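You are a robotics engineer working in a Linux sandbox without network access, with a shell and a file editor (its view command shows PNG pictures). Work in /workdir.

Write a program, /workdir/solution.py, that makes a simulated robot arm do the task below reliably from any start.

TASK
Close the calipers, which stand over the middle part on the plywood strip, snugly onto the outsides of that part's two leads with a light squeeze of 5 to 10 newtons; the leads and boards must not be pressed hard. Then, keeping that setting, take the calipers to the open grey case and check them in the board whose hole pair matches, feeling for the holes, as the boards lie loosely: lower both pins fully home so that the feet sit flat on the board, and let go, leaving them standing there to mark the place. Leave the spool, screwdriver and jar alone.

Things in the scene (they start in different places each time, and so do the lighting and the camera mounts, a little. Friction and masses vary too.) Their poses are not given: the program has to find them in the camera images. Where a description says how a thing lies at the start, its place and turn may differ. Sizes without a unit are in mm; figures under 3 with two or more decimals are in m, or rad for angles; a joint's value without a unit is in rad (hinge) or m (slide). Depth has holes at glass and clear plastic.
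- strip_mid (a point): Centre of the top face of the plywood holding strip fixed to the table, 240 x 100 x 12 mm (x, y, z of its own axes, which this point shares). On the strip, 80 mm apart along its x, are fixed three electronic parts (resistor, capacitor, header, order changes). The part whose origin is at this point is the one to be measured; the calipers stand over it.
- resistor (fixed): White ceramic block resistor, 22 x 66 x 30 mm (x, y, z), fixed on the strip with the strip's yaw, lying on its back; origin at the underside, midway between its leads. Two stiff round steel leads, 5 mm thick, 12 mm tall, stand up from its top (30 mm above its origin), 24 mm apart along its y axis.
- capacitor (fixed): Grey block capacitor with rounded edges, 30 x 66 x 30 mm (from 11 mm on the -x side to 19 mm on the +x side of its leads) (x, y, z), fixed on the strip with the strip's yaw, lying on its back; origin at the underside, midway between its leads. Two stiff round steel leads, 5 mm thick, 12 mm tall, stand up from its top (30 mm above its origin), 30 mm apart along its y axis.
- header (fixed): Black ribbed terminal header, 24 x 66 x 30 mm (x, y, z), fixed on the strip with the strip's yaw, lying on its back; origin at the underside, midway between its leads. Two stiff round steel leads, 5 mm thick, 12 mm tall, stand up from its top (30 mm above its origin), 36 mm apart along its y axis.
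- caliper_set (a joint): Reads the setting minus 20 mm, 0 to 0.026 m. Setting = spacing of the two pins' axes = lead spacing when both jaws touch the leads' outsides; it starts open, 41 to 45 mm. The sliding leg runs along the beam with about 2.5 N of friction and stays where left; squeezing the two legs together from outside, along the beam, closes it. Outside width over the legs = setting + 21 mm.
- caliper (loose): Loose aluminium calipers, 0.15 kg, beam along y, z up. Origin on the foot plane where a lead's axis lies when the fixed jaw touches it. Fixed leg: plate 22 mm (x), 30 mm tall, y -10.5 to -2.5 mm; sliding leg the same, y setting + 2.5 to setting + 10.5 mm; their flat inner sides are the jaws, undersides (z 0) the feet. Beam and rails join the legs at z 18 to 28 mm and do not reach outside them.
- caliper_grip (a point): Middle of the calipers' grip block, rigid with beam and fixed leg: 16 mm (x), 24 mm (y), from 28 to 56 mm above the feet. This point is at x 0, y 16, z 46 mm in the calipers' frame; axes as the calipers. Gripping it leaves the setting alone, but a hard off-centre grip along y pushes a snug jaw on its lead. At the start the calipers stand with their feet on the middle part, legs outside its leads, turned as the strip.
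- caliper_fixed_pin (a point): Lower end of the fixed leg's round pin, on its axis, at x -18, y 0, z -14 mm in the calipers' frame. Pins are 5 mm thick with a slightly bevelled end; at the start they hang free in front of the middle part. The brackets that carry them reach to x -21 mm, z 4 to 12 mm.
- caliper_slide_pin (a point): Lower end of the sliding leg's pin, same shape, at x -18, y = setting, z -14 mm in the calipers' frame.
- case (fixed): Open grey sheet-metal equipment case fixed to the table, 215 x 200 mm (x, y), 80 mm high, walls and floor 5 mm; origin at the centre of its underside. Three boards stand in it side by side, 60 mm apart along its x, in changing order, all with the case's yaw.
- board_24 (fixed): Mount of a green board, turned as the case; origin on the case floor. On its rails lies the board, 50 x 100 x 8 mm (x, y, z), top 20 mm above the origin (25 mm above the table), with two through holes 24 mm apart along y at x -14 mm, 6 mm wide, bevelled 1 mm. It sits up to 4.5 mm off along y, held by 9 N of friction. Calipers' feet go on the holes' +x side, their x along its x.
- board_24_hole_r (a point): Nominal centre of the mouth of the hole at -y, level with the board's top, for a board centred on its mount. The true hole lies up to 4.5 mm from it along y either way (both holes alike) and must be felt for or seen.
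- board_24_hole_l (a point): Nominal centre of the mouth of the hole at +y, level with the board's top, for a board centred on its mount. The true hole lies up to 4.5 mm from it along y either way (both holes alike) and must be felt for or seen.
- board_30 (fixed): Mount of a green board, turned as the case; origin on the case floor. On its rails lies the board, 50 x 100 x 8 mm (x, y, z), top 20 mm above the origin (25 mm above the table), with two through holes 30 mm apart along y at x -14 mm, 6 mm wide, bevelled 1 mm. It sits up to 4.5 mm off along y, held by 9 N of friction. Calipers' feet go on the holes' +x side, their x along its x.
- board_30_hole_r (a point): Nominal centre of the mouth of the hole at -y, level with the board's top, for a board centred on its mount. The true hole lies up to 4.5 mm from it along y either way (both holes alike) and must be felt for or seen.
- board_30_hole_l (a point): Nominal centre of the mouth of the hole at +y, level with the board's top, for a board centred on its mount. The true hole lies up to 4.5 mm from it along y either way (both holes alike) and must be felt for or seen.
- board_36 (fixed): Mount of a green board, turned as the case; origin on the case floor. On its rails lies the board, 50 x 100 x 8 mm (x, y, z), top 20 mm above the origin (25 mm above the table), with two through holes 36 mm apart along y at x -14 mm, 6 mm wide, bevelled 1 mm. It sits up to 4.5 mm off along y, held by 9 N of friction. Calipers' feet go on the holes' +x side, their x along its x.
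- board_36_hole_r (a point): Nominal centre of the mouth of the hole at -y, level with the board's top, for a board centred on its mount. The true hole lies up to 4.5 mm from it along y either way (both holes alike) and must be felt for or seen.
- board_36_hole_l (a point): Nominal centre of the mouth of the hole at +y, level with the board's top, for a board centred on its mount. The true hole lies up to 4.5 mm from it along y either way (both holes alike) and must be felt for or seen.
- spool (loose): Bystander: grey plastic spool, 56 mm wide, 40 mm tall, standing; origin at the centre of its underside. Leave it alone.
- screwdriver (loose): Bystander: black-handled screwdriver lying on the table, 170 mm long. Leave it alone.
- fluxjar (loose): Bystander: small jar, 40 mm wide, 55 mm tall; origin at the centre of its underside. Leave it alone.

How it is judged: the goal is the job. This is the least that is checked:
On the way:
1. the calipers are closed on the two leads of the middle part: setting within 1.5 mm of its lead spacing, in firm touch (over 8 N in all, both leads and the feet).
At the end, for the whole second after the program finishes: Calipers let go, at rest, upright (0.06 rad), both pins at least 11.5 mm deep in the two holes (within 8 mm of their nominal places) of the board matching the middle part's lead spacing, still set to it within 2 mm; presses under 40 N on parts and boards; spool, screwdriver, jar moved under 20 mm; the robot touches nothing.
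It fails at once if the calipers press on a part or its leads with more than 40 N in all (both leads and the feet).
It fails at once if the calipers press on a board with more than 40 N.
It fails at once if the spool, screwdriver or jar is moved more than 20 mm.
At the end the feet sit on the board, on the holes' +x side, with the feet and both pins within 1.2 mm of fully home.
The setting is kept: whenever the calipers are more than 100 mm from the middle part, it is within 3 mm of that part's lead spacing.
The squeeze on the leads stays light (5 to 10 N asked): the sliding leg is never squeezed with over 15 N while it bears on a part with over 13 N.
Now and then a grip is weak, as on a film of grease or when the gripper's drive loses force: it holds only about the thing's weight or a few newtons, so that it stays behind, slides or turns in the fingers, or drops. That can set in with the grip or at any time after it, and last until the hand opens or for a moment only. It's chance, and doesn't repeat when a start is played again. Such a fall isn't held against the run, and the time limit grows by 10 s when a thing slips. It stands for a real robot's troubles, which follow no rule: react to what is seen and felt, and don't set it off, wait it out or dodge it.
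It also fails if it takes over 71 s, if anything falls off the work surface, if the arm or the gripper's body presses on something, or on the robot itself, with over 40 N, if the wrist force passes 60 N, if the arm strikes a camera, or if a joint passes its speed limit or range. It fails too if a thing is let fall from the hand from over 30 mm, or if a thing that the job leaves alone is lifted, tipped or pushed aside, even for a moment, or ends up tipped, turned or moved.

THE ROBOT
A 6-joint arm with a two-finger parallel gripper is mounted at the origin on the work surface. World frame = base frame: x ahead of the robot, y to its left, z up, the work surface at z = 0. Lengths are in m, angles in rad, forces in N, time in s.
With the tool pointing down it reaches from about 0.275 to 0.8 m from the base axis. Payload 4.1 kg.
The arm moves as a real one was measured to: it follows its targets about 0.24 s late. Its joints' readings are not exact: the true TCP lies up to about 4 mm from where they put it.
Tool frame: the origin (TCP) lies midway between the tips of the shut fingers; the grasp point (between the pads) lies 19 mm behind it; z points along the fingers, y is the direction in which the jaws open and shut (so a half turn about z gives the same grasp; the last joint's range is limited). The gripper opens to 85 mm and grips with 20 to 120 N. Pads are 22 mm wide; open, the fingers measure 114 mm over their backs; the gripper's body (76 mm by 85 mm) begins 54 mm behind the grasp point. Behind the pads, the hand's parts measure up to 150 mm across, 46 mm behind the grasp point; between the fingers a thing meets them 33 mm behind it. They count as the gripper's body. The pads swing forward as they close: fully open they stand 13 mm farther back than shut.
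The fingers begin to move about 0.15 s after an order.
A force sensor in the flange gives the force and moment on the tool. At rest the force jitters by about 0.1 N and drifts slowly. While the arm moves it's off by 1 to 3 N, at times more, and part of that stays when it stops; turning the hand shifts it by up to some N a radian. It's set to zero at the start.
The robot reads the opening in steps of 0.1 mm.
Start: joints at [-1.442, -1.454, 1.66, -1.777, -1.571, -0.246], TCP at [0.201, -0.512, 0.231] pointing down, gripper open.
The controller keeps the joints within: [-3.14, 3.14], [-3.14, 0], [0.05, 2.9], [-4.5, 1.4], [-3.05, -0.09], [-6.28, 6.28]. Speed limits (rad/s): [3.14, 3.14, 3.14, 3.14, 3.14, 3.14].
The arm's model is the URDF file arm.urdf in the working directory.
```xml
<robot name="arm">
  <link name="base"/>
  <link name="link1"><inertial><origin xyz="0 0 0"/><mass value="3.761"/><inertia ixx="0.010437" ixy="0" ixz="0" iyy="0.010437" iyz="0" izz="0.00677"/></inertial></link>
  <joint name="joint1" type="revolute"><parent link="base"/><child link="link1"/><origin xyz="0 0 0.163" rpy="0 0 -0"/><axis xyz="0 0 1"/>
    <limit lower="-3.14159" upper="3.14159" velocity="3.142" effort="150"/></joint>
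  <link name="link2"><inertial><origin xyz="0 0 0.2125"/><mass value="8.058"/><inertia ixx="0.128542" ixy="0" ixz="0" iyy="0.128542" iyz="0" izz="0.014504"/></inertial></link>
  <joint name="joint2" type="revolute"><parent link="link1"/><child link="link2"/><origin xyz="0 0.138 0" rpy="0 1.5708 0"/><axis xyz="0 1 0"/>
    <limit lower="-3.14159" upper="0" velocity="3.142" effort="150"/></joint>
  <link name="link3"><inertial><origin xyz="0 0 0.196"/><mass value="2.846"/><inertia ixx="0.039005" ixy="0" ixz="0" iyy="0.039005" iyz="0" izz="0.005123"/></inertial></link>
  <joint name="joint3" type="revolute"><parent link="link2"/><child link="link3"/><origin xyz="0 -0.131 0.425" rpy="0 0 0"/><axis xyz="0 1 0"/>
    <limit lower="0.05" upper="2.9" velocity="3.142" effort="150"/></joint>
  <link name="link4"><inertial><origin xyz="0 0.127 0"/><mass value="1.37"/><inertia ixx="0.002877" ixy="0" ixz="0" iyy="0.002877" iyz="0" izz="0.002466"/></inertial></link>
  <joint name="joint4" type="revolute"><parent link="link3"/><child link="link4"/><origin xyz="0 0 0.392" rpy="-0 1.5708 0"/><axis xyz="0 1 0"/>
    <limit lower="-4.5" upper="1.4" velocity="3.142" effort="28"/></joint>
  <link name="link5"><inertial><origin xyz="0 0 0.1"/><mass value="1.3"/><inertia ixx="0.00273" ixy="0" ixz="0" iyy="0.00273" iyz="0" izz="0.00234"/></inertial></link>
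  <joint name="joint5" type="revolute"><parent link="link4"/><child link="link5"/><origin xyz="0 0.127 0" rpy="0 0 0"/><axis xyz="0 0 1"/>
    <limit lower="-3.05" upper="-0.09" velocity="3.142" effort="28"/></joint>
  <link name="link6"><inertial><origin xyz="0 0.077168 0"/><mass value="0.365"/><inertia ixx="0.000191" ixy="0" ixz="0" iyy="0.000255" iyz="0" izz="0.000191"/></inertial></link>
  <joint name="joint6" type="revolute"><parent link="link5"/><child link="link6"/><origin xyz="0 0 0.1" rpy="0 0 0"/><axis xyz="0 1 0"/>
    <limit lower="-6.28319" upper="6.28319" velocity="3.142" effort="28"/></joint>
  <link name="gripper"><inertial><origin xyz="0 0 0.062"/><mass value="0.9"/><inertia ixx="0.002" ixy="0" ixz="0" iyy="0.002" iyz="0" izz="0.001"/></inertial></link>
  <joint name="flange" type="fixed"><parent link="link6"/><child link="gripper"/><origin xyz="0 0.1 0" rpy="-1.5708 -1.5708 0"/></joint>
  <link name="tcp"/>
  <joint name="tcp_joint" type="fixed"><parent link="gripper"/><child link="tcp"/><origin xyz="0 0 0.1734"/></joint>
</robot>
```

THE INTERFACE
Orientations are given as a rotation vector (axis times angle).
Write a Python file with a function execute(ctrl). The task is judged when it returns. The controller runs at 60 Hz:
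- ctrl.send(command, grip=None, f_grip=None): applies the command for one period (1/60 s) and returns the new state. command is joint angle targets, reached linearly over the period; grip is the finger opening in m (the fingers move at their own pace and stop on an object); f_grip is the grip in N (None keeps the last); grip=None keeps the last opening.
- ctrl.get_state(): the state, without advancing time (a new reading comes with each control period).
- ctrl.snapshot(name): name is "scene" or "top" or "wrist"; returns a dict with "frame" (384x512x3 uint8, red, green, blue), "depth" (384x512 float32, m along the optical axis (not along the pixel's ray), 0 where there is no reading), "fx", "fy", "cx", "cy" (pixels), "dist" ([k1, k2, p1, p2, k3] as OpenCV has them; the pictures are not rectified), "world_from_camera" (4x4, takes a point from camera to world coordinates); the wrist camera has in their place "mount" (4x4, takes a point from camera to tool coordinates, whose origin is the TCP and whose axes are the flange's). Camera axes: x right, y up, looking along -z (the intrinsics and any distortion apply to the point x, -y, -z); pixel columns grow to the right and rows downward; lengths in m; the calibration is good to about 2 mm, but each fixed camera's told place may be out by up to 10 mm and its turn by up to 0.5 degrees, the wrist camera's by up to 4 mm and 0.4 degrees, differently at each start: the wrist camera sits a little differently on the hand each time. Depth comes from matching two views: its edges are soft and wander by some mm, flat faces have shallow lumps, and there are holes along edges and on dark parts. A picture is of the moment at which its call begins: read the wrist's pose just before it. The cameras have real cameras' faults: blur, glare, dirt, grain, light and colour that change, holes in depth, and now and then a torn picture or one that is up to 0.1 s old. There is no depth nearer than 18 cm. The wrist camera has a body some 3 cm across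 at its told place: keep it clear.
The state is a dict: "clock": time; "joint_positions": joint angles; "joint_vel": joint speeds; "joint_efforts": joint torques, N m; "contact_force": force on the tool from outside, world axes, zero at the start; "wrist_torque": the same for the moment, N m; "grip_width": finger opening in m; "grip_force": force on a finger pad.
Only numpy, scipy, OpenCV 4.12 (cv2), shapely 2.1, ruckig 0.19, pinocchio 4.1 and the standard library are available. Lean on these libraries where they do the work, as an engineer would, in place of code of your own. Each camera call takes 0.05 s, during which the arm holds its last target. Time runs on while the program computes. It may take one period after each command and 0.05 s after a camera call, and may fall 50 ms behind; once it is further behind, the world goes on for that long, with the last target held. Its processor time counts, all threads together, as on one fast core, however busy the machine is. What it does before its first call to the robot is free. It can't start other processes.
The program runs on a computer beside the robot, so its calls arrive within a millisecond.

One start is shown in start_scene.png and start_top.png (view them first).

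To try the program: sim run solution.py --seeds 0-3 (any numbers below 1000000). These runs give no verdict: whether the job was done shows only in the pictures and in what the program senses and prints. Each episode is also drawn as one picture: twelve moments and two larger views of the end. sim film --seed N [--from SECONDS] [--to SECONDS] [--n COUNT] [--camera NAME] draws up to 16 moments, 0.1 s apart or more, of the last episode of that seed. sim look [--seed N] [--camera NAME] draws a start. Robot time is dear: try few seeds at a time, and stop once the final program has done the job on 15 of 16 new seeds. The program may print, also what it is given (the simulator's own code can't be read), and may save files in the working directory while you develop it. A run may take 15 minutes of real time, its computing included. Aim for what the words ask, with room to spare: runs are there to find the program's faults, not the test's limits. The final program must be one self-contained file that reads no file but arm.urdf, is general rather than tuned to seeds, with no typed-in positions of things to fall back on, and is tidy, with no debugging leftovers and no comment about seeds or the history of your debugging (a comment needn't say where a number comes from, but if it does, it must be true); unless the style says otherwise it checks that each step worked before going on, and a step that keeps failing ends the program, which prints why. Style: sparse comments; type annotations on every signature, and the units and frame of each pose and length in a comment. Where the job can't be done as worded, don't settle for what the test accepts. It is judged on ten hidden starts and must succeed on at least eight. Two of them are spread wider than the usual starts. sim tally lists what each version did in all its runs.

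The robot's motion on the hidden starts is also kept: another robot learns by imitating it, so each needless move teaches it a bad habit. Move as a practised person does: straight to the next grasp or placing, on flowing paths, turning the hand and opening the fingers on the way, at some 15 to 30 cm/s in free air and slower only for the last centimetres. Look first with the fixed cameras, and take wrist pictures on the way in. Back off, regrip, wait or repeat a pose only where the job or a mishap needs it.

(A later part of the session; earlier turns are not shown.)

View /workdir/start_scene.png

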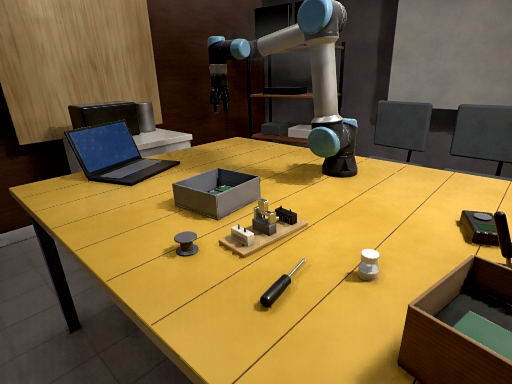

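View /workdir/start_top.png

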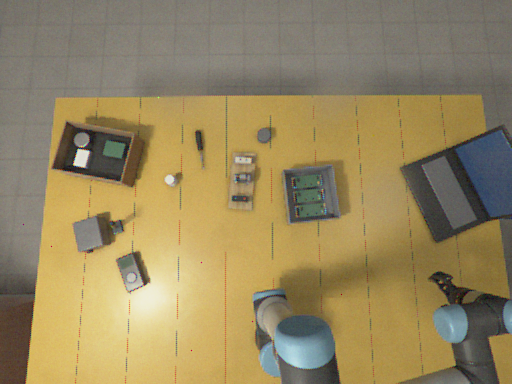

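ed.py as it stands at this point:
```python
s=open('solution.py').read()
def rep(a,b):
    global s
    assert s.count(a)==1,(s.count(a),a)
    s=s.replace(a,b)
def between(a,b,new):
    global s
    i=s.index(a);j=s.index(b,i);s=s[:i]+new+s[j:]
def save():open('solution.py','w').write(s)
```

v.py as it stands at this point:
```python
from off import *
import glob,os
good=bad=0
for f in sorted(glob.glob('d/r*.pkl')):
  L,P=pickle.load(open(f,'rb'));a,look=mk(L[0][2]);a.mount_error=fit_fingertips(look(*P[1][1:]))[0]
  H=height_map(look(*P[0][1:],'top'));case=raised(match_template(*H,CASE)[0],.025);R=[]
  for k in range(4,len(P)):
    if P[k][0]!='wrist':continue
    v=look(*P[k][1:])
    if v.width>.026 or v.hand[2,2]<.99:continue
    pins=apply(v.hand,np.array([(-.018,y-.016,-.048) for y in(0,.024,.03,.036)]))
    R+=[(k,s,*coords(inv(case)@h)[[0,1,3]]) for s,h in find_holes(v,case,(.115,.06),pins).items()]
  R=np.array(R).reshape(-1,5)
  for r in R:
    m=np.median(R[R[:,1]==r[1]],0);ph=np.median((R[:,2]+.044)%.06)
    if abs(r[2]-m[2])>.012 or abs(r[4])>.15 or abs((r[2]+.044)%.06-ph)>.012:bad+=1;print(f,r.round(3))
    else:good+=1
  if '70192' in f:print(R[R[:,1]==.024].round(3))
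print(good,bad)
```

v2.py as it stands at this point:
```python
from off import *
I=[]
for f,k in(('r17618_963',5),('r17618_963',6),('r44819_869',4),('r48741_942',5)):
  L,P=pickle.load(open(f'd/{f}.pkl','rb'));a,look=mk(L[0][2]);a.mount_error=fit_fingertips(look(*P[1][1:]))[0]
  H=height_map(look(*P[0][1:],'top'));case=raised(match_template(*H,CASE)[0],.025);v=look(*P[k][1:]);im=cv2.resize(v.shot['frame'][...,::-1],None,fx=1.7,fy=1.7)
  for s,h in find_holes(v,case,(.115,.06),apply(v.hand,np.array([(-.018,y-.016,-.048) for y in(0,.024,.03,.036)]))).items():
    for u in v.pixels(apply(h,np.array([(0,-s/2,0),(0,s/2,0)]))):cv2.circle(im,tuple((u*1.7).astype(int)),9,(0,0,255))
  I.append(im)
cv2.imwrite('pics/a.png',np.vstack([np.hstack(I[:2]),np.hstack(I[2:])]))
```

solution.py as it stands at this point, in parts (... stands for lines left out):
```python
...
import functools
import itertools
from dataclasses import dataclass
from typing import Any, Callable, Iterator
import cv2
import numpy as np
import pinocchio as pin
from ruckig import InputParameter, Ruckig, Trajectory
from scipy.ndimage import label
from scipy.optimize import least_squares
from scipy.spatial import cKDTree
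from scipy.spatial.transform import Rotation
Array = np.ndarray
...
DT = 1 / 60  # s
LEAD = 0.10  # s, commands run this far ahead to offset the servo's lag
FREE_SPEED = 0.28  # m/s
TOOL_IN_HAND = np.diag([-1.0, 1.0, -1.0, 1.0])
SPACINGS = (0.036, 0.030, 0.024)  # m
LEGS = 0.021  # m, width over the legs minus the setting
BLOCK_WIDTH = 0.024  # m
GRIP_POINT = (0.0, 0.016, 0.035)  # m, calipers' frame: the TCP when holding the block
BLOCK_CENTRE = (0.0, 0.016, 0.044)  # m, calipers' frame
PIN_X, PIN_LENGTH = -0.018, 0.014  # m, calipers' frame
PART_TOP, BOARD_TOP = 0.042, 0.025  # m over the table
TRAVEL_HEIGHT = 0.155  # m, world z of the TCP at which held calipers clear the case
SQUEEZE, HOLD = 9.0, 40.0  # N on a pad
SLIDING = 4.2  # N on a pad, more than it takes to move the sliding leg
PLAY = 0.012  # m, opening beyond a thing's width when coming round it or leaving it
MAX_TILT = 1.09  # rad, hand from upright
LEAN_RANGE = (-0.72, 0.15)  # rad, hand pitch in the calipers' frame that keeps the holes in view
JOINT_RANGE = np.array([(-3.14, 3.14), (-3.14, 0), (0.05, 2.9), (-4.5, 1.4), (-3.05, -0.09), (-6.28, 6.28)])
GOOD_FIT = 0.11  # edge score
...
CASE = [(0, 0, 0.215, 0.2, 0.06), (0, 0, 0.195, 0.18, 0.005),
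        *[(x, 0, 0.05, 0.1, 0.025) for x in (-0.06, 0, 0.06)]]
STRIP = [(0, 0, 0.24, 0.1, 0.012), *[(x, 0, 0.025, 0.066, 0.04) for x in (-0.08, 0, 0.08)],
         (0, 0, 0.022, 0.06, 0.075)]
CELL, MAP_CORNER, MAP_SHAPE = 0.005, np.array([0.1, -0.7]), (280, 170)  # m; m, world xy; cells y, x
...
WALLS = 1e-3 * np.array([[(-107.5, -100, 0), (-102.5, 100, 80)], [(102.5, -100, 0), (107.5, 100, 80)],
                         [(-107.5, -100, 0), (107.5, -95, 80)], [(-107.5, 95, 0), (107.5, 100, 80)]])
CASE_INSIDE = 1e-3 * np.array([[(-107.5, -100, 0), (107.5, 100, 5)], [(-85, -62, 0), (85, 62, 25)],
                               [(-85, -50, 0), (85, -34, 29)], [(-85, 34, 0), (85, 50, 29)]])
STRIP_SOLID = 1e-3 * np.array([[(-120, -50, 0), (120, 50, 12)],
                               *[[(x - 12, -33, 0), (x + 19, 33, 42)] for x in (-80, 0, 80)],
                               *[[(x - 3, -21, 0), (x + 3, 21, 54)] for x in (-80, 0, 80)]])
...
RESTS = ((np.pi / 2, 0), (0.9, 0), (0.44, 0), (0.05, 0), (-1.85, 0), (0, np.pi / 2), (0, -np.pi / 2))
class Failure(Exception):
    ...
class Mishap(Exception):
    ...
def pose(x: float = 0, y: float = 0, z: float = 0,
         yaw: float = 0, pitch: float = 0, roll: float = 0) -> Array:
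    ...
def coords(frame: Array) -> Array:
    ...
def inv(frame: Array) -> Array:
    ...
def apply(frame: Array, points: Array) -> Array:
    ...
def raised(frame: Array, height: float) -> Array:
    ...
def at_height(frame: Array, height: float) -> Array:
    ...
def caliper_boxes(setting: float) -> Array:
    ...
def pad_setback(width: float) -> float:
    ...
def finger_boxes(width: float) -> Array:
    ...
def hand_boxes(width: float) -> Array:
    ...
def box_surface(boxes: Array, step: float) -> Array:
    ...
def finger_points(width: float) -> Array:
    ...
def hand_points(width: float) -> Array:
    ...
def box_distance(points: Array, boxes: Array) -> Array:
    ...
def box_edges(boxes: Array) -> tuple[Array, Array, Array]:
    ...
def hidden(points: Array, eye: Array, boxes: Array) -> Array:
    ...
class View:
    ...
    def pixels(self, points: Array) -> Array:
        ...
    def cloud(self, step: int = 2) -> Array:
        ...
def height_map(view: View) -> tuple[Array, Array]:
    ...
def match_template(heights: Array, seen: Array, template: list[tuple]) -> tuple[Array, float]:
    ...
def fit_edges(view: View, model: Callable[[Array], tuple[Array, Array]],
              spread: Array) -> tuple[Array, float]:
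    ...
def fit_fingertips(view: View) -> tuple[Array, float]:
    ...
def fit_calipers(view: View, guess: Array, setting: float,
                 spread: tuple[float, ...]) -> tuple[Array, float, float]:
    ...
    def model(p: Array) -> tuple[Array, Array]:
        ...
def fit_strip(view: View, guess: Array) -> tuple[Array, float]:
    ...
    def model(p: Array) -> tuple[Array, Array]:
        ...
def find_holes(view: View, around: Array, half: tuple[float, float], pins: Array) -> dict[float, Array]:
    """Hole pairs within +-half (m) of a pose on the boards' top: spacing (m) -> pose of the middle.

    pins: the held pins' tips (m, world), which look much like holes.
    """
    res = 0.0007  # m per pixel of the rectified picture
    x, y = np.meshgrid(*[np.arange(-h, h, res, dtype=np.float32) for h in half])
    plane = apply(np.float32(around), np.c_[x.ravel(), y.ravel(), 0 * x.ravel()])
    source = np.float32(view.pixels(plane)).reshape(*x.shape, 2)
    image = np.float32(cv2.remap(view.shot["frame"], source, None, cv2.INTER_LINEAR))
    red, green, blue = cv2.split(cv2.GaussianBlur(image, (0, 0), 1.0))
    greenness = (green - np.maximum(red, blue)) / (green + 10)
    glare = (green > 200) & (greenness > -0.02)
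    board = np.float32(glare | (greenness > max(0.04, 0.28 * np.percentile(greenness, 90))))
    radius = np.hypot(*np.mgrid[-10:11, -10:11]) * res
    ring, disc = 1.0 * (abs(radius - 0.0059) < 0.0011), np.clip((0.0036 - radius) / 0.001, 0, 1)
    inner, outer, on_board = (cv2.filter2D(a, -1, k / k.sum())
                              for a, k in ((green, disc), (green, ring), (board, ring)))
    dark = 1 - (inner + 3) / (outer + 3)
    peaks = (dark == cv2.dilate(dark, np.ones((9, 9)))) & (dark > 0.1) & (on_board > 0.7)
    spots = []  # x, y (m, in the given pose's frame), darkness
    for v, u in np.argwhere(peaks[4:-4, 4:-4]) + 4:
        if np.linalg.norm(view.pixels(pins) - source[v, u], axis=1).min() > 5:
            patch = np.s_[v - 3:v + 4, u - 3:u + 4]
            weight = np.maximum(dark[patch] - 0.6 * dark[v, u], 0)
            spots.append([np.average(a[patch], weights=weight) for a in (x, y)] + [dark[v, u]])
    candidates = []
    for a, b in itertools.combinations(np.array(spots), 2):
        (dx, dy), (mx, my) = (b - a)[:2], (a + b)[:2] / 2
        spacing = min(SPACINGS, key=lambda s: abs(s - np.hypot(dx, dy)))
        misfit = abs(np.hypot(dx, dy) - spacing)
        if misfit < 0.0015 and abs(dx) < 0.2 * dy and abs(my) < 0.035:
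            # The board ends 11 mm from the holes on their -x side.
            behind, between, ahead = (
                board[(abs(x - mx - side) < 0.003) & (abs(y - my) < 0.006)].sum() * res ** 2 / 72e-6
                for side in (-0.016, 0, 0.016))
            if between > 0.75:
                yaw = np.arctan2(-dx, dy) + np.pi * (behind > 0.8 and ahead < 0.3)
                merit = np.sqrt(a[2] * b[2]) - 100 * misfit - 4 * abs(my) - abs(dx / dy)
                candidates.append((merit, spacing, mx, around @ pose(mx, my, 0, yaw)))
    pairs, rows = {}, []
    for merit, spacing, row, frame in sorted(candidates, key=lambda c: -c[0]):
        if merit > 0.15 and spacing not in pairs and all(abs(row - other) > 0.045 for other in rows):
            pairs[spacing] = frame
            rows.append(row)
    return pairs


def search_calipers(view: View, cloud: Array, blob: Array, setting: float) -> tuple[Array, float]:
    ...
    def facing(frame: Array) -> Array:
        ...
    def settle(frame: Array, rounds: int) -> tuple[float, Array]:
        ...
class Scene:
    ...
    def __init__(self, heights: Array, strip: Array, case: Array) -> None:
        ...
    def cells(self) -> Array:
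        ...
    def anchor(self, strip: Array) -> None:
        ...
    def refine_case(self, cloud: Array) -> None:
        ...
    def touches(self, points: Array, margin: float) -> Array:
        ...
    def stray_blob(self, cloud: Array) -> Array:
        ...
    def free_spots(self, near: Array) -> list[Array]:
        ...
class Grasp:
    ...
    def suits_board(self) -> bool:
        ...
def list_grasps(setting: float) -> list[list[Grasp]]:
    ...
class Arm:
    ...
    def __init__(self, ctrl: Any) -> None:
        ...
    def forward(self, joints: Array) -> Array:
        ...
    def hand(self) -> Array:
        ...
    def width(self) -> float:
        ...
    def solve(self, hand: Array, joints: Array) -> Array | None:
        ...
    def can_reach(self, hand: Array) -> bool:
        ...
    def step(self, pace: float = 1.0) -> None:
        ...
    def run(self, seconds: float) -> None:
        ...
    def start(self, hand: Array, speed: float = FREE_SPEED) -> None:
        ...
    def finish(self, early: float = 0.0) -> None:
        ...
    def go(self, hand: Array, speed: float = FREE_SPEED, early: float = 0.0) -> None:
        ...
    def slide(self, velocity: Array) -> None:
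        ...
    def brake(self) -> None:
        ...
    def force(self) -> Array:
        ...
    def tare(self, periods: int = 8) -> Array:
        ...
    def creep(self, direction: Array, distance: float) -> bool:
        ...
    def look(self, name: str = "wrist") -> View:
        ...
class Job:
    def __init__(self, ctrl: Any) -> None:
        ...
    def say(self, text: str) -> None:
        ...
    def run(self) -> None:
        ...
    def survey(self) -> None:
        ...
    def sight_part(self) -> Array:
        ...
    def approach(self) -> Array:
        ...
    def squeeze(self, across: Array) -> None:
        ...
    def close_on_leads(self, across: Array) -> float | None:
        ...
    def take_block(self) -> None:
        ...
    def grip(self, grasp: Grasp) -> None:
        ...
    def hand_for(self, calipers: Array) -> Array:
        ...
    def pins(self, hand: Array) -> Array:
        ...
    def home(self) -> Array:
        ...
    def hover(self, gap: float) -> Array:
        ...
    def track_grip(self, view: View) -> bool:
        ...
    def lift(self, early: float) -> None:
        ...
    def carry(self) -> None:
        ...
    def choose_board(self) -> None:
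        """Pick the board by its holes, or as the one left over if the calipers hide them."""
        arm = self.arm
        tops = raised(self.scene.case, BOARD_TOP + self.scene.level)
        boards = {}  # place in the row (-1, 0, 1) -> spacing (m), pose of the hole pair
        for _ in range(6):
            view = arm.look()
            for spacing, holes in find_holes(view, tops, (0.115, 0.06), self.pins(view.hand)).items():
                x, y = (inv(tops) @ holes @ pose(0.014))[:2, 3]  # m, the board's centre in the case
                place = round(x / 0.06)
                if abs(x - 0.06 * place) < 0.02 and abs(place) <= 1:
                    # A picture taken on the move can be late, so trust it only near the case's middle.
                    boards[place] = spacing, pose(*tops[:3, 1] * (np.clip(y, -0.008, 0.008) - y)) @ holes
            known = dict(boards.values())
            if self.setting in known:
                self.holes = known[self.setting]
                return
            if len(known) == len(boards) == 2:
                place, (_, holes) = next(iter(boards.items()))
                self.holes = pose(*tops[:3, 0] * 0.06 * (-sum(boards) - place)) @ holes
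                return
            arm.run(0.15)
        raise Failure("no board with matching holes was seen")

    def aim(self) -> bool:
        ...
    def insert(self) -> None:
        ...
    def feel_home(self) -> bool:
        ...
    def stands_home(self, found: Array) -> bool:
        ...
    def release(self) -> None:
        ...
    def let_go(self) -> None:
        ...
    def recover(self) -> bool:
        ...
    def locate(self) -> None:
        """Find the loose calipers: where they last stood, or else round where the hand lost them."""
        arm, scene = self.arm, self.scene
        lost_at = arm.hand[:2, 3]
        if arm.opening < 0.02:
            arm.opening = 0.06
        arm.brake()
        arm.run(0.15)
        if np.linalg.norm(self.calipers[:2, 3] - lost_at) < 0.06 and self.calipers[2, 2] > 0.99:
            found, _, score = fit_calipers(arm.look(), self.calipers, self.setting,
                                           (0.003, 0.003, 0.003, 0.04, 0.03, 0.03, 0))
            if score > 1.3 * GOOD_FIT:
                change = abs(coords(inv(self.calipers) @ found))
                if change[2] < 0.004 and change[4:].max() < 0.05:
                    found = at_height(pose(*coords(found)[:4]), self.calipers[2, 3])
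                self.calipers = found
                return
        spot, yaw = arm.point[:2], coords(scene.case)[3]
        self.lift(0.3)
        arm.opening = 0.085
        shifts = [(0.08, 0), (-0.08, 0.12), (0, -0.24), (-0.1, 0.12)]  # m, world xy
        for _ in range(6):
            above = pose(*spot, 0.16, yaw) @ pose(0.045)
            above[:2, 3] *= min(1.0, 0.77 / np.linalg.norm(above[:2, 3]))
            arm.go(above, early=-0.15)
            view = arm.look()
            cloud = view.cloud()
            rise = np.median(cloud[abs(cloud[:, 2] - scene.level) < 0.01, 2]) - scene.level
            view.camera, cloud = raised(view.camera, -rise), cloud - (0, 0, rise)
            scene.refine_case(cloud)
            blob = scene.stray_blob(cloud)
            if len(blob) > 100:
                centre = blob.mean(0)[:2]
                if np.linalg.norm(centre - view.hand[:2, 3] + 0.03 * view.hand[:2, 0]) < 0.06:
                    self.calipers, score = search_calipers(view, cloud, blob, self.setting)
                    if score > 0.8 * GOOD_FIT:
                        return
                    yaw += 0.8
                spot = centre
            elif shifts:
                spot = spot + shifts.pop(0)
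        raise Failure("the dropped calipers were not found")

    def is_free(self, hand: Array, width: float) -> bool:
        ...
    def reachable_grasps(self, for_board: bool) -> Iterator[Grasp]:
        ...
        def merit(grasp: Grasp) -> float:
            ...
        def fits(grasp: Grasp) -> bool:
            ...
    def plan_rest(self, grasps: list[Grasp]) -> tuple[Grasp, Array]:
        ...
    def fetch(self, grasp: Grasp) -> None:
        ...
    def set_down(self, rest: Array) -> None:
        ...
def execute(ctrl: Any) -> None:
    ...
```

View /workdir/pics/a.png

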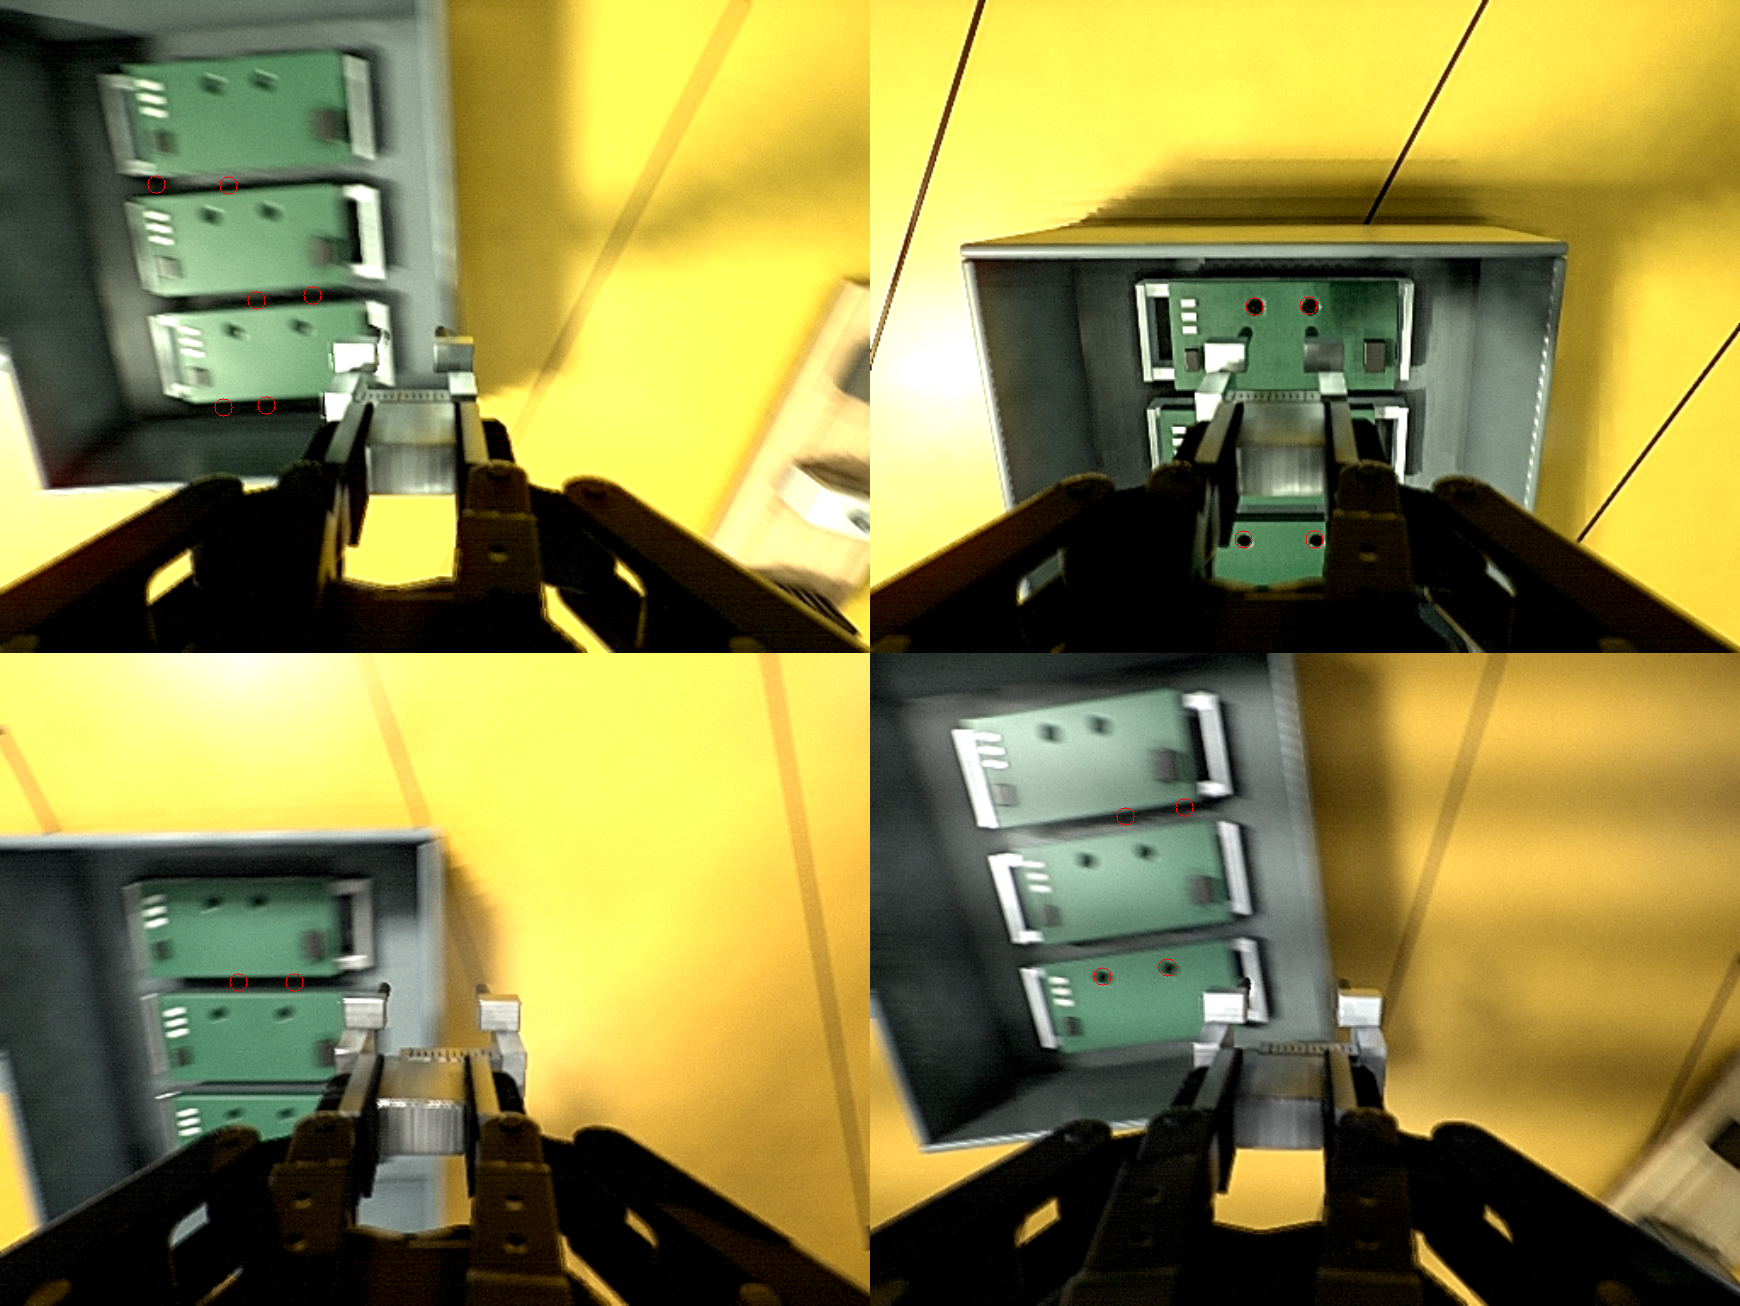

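```bash
cd /workdir; python3 - <<'E'
from ed import *
rep('''    dark = 1 - (inner + 3) / (outer + 3)
''','''    # A hole has board on both sides along y, which the dark gaps between the boards have not.
    outer = np.minimum.reduce([outer, np.roll(inner, 13, axis=0), np.roll(inner, -13, axis=0)])
    dark = 1 - (inner + 3) / (outer + 3)
''')
save()
E
python3 v.py; python3 v2.py
```

View /workdir/pics/a.png

```text
[[ 5.0e+00  2.4e-02  6.1e-02 -2.4e-02 -1.0e-03]
 [ 6.0e+00  2.4e-02  5.2e-02 -5.0e-03 -1.7e-02]
 [ 7.0e+00  2.4e-02  5.2e-02 -4.0e-03 -9.0e-03]
 [ 8.0e+00  2.4e-02  5.2e-02 -5.0e-03 -3.0e-03]
 [ 9.0e+00  2.4e-02  5.2e-02 -5.0e-03 -3.0e-03]
 [ 1.0e+01  2.4e-02  5.2e-02 -4.0e-03 -4.0e-03]
 [ 1.1e+01  2.4e-02  5.2e-02 -5.0e-03 -1.4e-02]
 [ 1.2e+01  2.4e-02  5.2e-02 -5.0e-03 -1.3e-02]]
146 0
```

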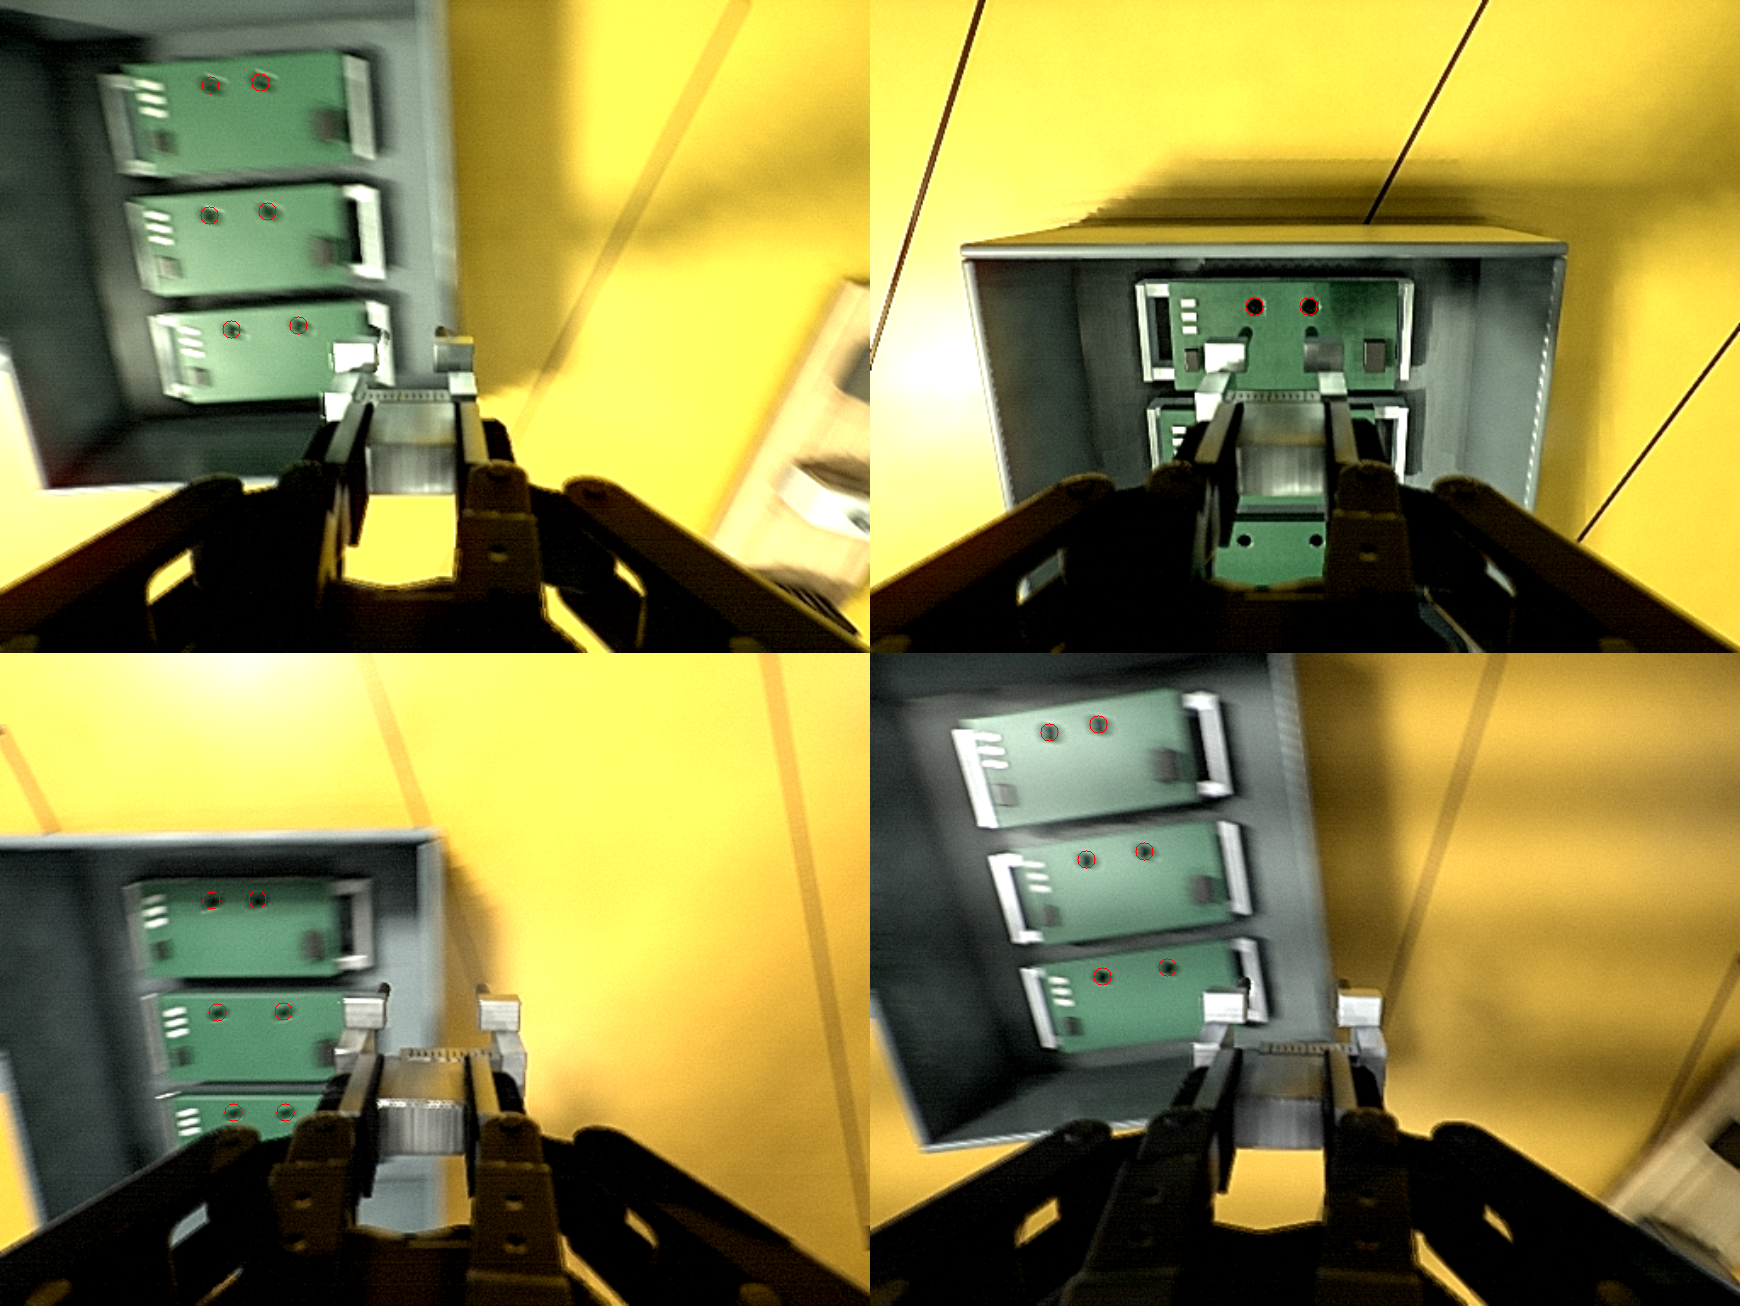

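```bash
cd /workdir; python3 - <<'E'
from ed import *
rep('''        for _ in range(6):
            view = arm.look()
            for spacing, holes in''','''        for attempt in range(7):
            view = arm.look()
            for spacing, holes in''')
rep('''            arm.run(0.15)
        raise Failure("no board''','''            if attempt < 3:
                arm.run(0.15)
            else:
                arm.go(pose(*0.025 * tops[:3, 0]) @ pose(*arm.goal), early=-0.1)
        raise Failure("no board''')
save()
E
sim run solution.py --seeds 200-207 | grep -v drawn;  sim run solution.py --seeds 208-215 | grep -v drawn
```

```text
seed 200: ran (17.58 s, 0.12 s of it while the program computed)
  peaks (forces smoothed over 0.04 s; joint_speed as a share of its limit): {'wrist_N': 7.63, 'joint_speed': 0.48}
  printed:
      8.2 s  lead spacing 24 mm, squeezed with 8.9 N
     16.2 s  done: the calipers stand in the matching board
seed 201: ran (17.43 s, 0.13 s of it while the program computed)
  peaks (forces smoothed over 0.04 s; joint_speed as a share of its limit): {'wrist_N': 7.1, 'joint_speed': 0.46}
  printed:
      7.4 s  lead spacing 30 mm, squeezed with 8.8 N
     16.1 s  done: the calipers stand in the matching board
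seed 202: ran (18.02 s, 0.16 s of it while the program computed)
  peaks (forces smoothed over 0.04 s; joint_speed as a share of its limit): {'wrist_N': 6.02, 'joint_speed': 0.43}
  printed:
      8.4 s  lead spacing 24 mm, squeezed with 8.9 N
     16.7 s  done: the calipers stand in the matching board
seed 203: ran (15.66 s, 0.12 s of it while the program computed)
  peaks (forces smoothed over 0.04 s; joint_speed as a share of its limit): {'wrist_N': 8.85, 'joint_speed': 0.5}
  printed:
      6.3 s  lead spacing 36 mm, squeezed with 8.8 N
     14.3 s  done: the calipers stand in the matching board
seed 204: ran (20.37 s, 0.19 s of it while the program computed)
  peaks (forces smoothed over 0.04 s; joint_speed as a share of its limit): {'wrist_N': 3.85, 'joint_speed': 0.46}
  printed:
      7.1 s  lead spacing 36 mm, squeezed with 8.8 N
      8.7 s  the calipers slipped out of the fingers
     19.0 s  done: the calipers stand in the matching board
seed 205: ran (16.76 s, 0.17 s of it while the program computed)
  peaks (forces smoothed over 0.04 s; joint_speed as a share of its limit): {'wrist_N': 8.01, 'joint_speed': 0.44}
  printed:
      6.8 s  lead spacing 36 mm, squeezed with 9.0 N
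     15.4 s  done: the calipers stand in the matching board
seed 206: ran (18.16 s, 0.16 s of it while the program computed)
  peaks (forces smoothed over 0.04 s; joint_speed as a share of its limit): {'wrist_N': 9.01, 'joint_speed': 0.46}
  printed:
      7.8 s  lead spacing 30 mm, squeezed with 9.1 N
     16.8 s  done: the calipers stand in the matching board
seed 207: ran (16.37 s, 0.07 s of it while the program computed)
  peaks (forces smoothed over 0.04 s; joint_speed as a share of its limit): {'wrist_N': 9.61, 'joint_speed': 0.43}
  printed:
      6.6 s  lead spacing 36 mm, squeezed with 8.8 N
     15.0 s  done: the calipers stand in the matching board
8 run
seed 208: ran (18.29 s, 0.12 s of it while the program computed)
  peaks (forces smoothed over 0.04 s; joint_speed as a share of its limit): {'wrist_N': 8.96, 'joint_speed': 0.44}
  printed:
      7.7 s  lead spacing 30 mm, squeezed with 8.8 N
     16.9 s  done: the calipers stand in the matching board
seed 209: ran (16.7 s, 0.13 s of it while the program computed)
  peaks (forces smoothed over 0.04 s; joint_speed as a share of its limit): {'wrist_N': 7.81, 'joint_speed': 0.52}
  printed:
      7.2 s  lead spacing 30 mm, squeezed with 8.8 N
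     15.3 s  done: the calipers stand in the matching board
seed 210: ran (16.73 s, 0.08 s of it while the program computed)
  peaks (forces smoothed over 0.04 s; joint_speed as a share of its limit): {'wrist_N': 8.44, 'joint_speed': 0.44}
  printed:
      7.2 s  lead spacing 30 mm, squeezed with 8.9 N
     15.4 s  done: the calipers stand in the matching board
seed 211: ran (16.69 s, 0.14 s of it while the program computed)
  peaks (forces smoothed over 0.04 s; joint_speed as a share of its limit): {'wrist_N': 7.97, 'joint_speed': 0.42}
  printed:
      6.8 s  lead spacing 36 mm, squeezed with 8.8 N
     15.3 s  done: the calipers stand in the matching board
seed 212: ran (17.3 s, 0.1 s of it while the program computed)
  peaks (forces smoothed over 0.04 s; joint_speed as a share of its limit): {'wrist_N': 8.84, 'joint_speed': 0.41}
  printed:
      8.0 s  lead spacing 24 mm, squeezed with 8.9 N
     15.9 s  done: the calipers stand in the matching board
seed 213: ran (16.03 s, 0.1 s of it while the program computed)
  peaks (forces smoothed over 0.04 s; joint_speed as a share of its limit): {'wrist_N': 8.99, 'joint_speed': 0.46}
  printed:
      6.8 s  lead spacing 36 mm, squeezed with 8.9 N
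     14.7 s  done: the calipers stand in the matching board
seed 214: ran (19.33 s, 0.25 s of it while the program computed)
  peaks (forces smoothed over 0.04 s; joint_speed as a share of its limit): {'wrist_N': 8.58, 'joint_speed': 0.41}
  printed:
      6.8 s  lead spacing 36 mm, squeezed with 9.0 N
      8.5 s  the calipers slipped out of the fingers
     18.0 s  done: the calipers stand in the matching board
seed 215: ran (20.29 s, 0.24 s of it while the program computed)
  peaks (forces smoothed over 0.04 s; joint_speed as a share of its limit): {'wrist_N': 9.33, 'joint_speed': 0.4}
  printed:
      7.4 s  lead spacing 30 mm, squeezed with 9.0 N
      9.0 s  the calipers slipped out of the fingers
     18.9 s  done: the calipers stand in the matching board
8 run
```

```bash
cd /workdir && sim tally | tail -40; ls -t pics | head -20; python3 -c "
import cv2,glob
f=sorted(glob.glob('pics/film_*_2[01]?.png'));print(len(f),f[:2],cv2.imread(f[0]).shape)"
```

```text
version 1, dump.py: 1 runs, on seeds 0; peak wrist force 0 N, highest fall 0 mm, largest shift of a thing to be left alone 0 mm
version 2, ex1.py: 3 runs, on seeds 1-3; peak wrist force 1 N, highest fall 0 mm, largest shift of a thing to be left alone 0 mm
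version 3, ex2.py: 1 runs, on seeds 1; peak wrist force 12 N, highest fall 0 mm, largest shift of a thing to be left alone 0 mm
version 4, t.py: 4 runs, on seeds 10-13; peak wrist force 10 N, highest fall 0 mm, largest shift of a thing to be left alone 0 mm
version 5, t.py: 6 runs, on seeds 14-19; peak wrist force 12 N, highest fall 4 mm, largest shift of a thing to be left alone 0 mm
version 6, t.py: 4 runs, on seeds 20-23; peak wrist force 12 N, highest fall 87 mm, largest shift of a thing to be left alone 0 mm
version 7, t.py: 4 runs, on seeds 20-23; peak wrist force 34 N, highest fall 55 mm, largest shift of a thing to be left alone 0 mm
version 8, t.py: 8 runs, on seeds 30-37; peak wrist force 12 N, highest fall 0 mm, largest shift of a thing to be left alone 0 mm
version 9, t.py: 4 runs, on seeds 40-43; peak wrist force 14 N, highest fall 11 mm, largest shift of a thing to be left alone 0 mm
version 10, solution.py: 8 runs, on seeds 100-107; peak wrist force 11 N, highest fall 0 mm, largest shift of a thing to be left alone 0 mm
version 11, t.py: 1 runs, on seeds 104; peak wrist force 8 N, highest fall 0 mm, largest shift of a thing to be left alone 0 mm
version 12, solution.py as it stands: 16 runs, on seeds 200-215; peak wrist force 10 N, highest fall 1 mm, largest shift of a thing to be left alone 0 mm
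film_60_215.png
film_60_214.png
film_60_213.png
film_60_212.png
film_60_211.png
film_60_210.png
film_60_209.png
film_60_208.png
film_52_207.png
film_52_206.png
film_52_205.png
film_52_204.png
film_52_203.png
film_52_202.png
film_52_201.png
film_52_200.png
a.png
film_44_104.png
film_43_107.png
film_43_106.png
16 ['pics/film_52_200.png', 'pics/film_52_201.png'] (1125, 1200, 3)
```

View /workdir/pics/film_52_204.png

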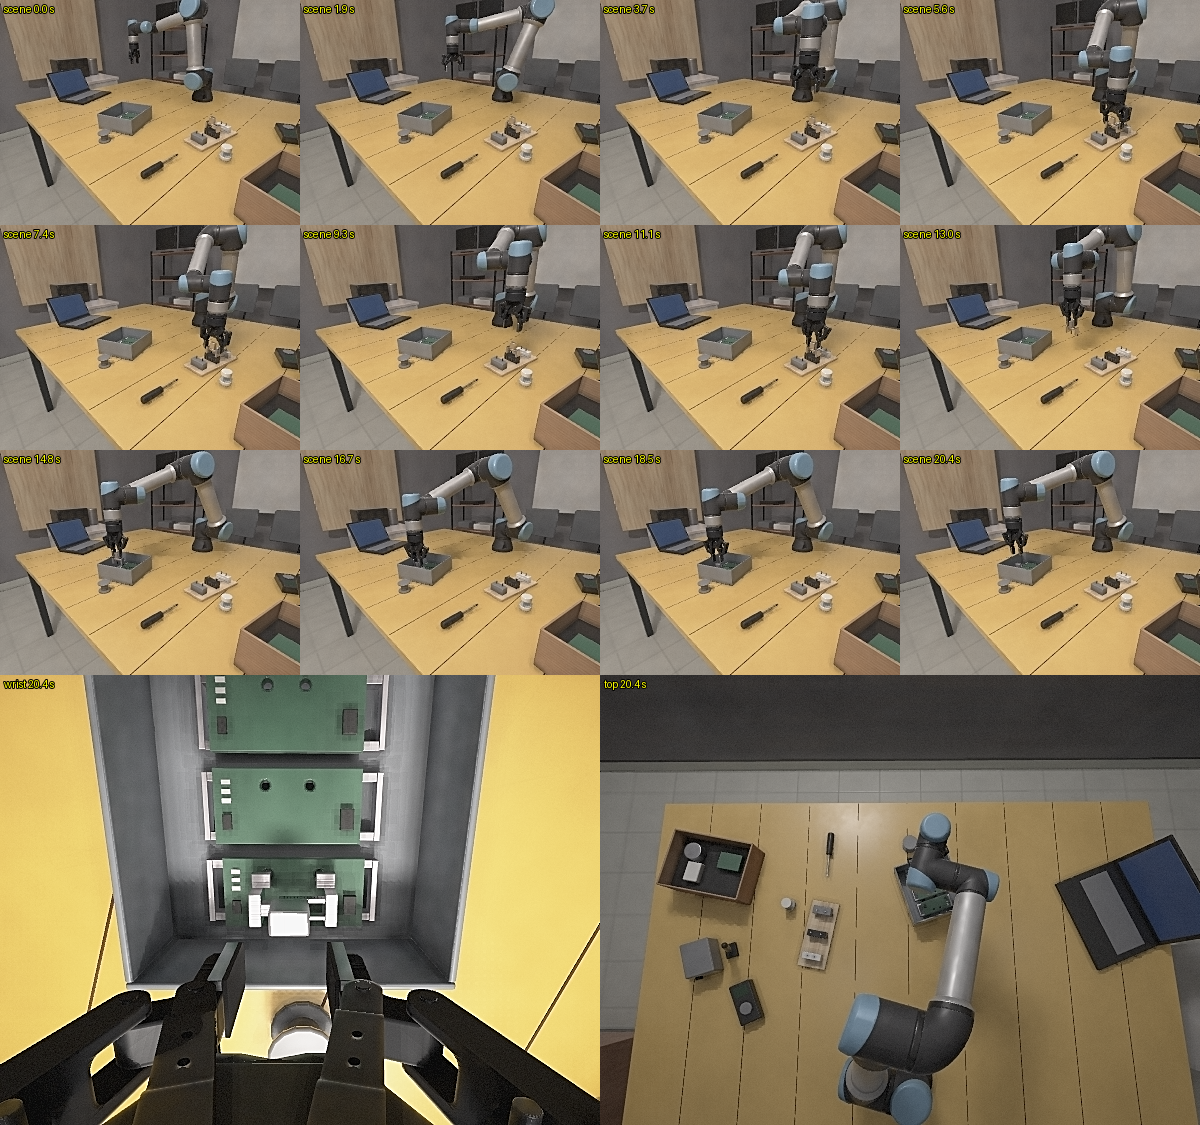

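```bash
cd /workdir && python3 -c "
import cv2,glob,numpy as np
f=sorted(glob.glob('pics/film_*_2[01]?.png'),key=lambda s:s[-7:])
t=[]
for p in f:
    c=cv2.resize(cv2.imread(p)[790:990,170:410],None,fx=1.6,fy=1.6,interpolation=cv2.INTER_CUBIC)
    cv2.putText(c,p[-7:-4],(4,20),0,.7,(0,0,255),2);t.append(c)
cv2.imwrite('pics/a.png',np.vstack([np.hstack(t[i:i+4]) for i in range(0,16,4)]))"; grep -n "open(\|imwrite\|np.load\|np.save\|urdf" solution.py
```

View /workdir/pics/a.png

```text
556:        self.model = pin.buildModelFromUrdf("arm.urdf")
```

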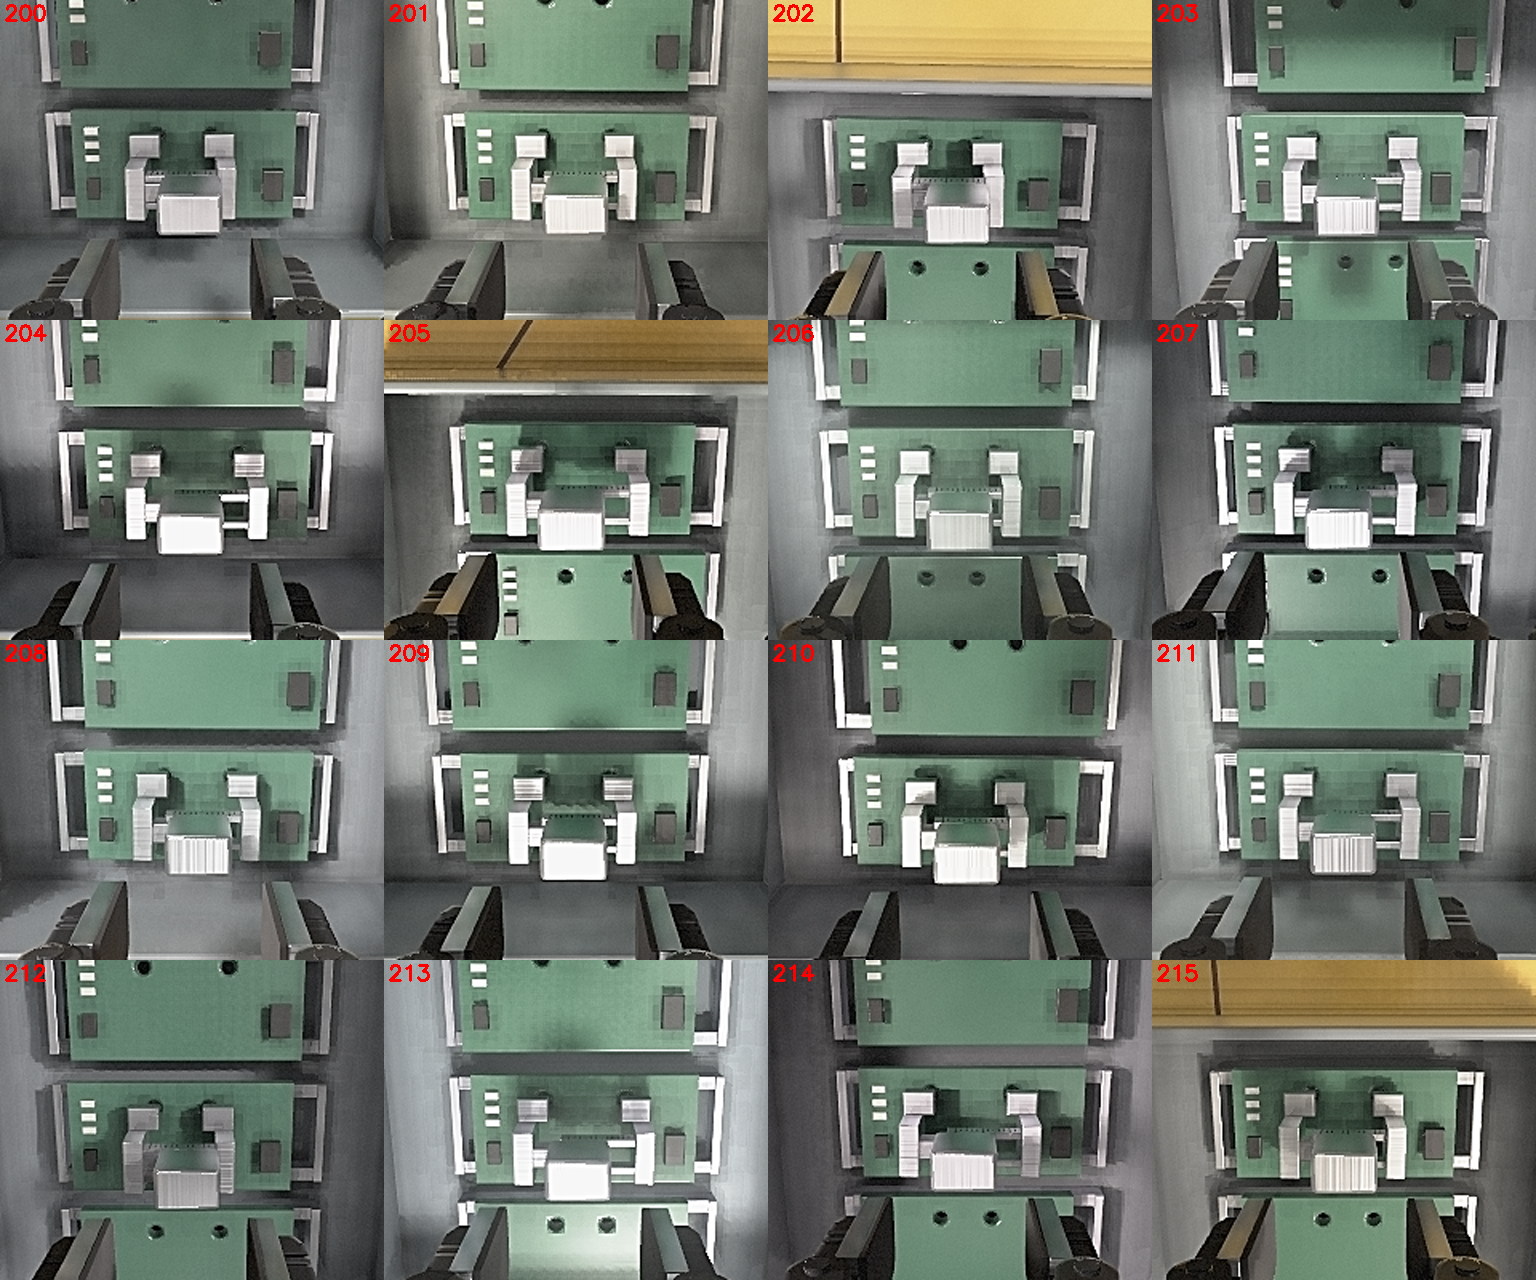

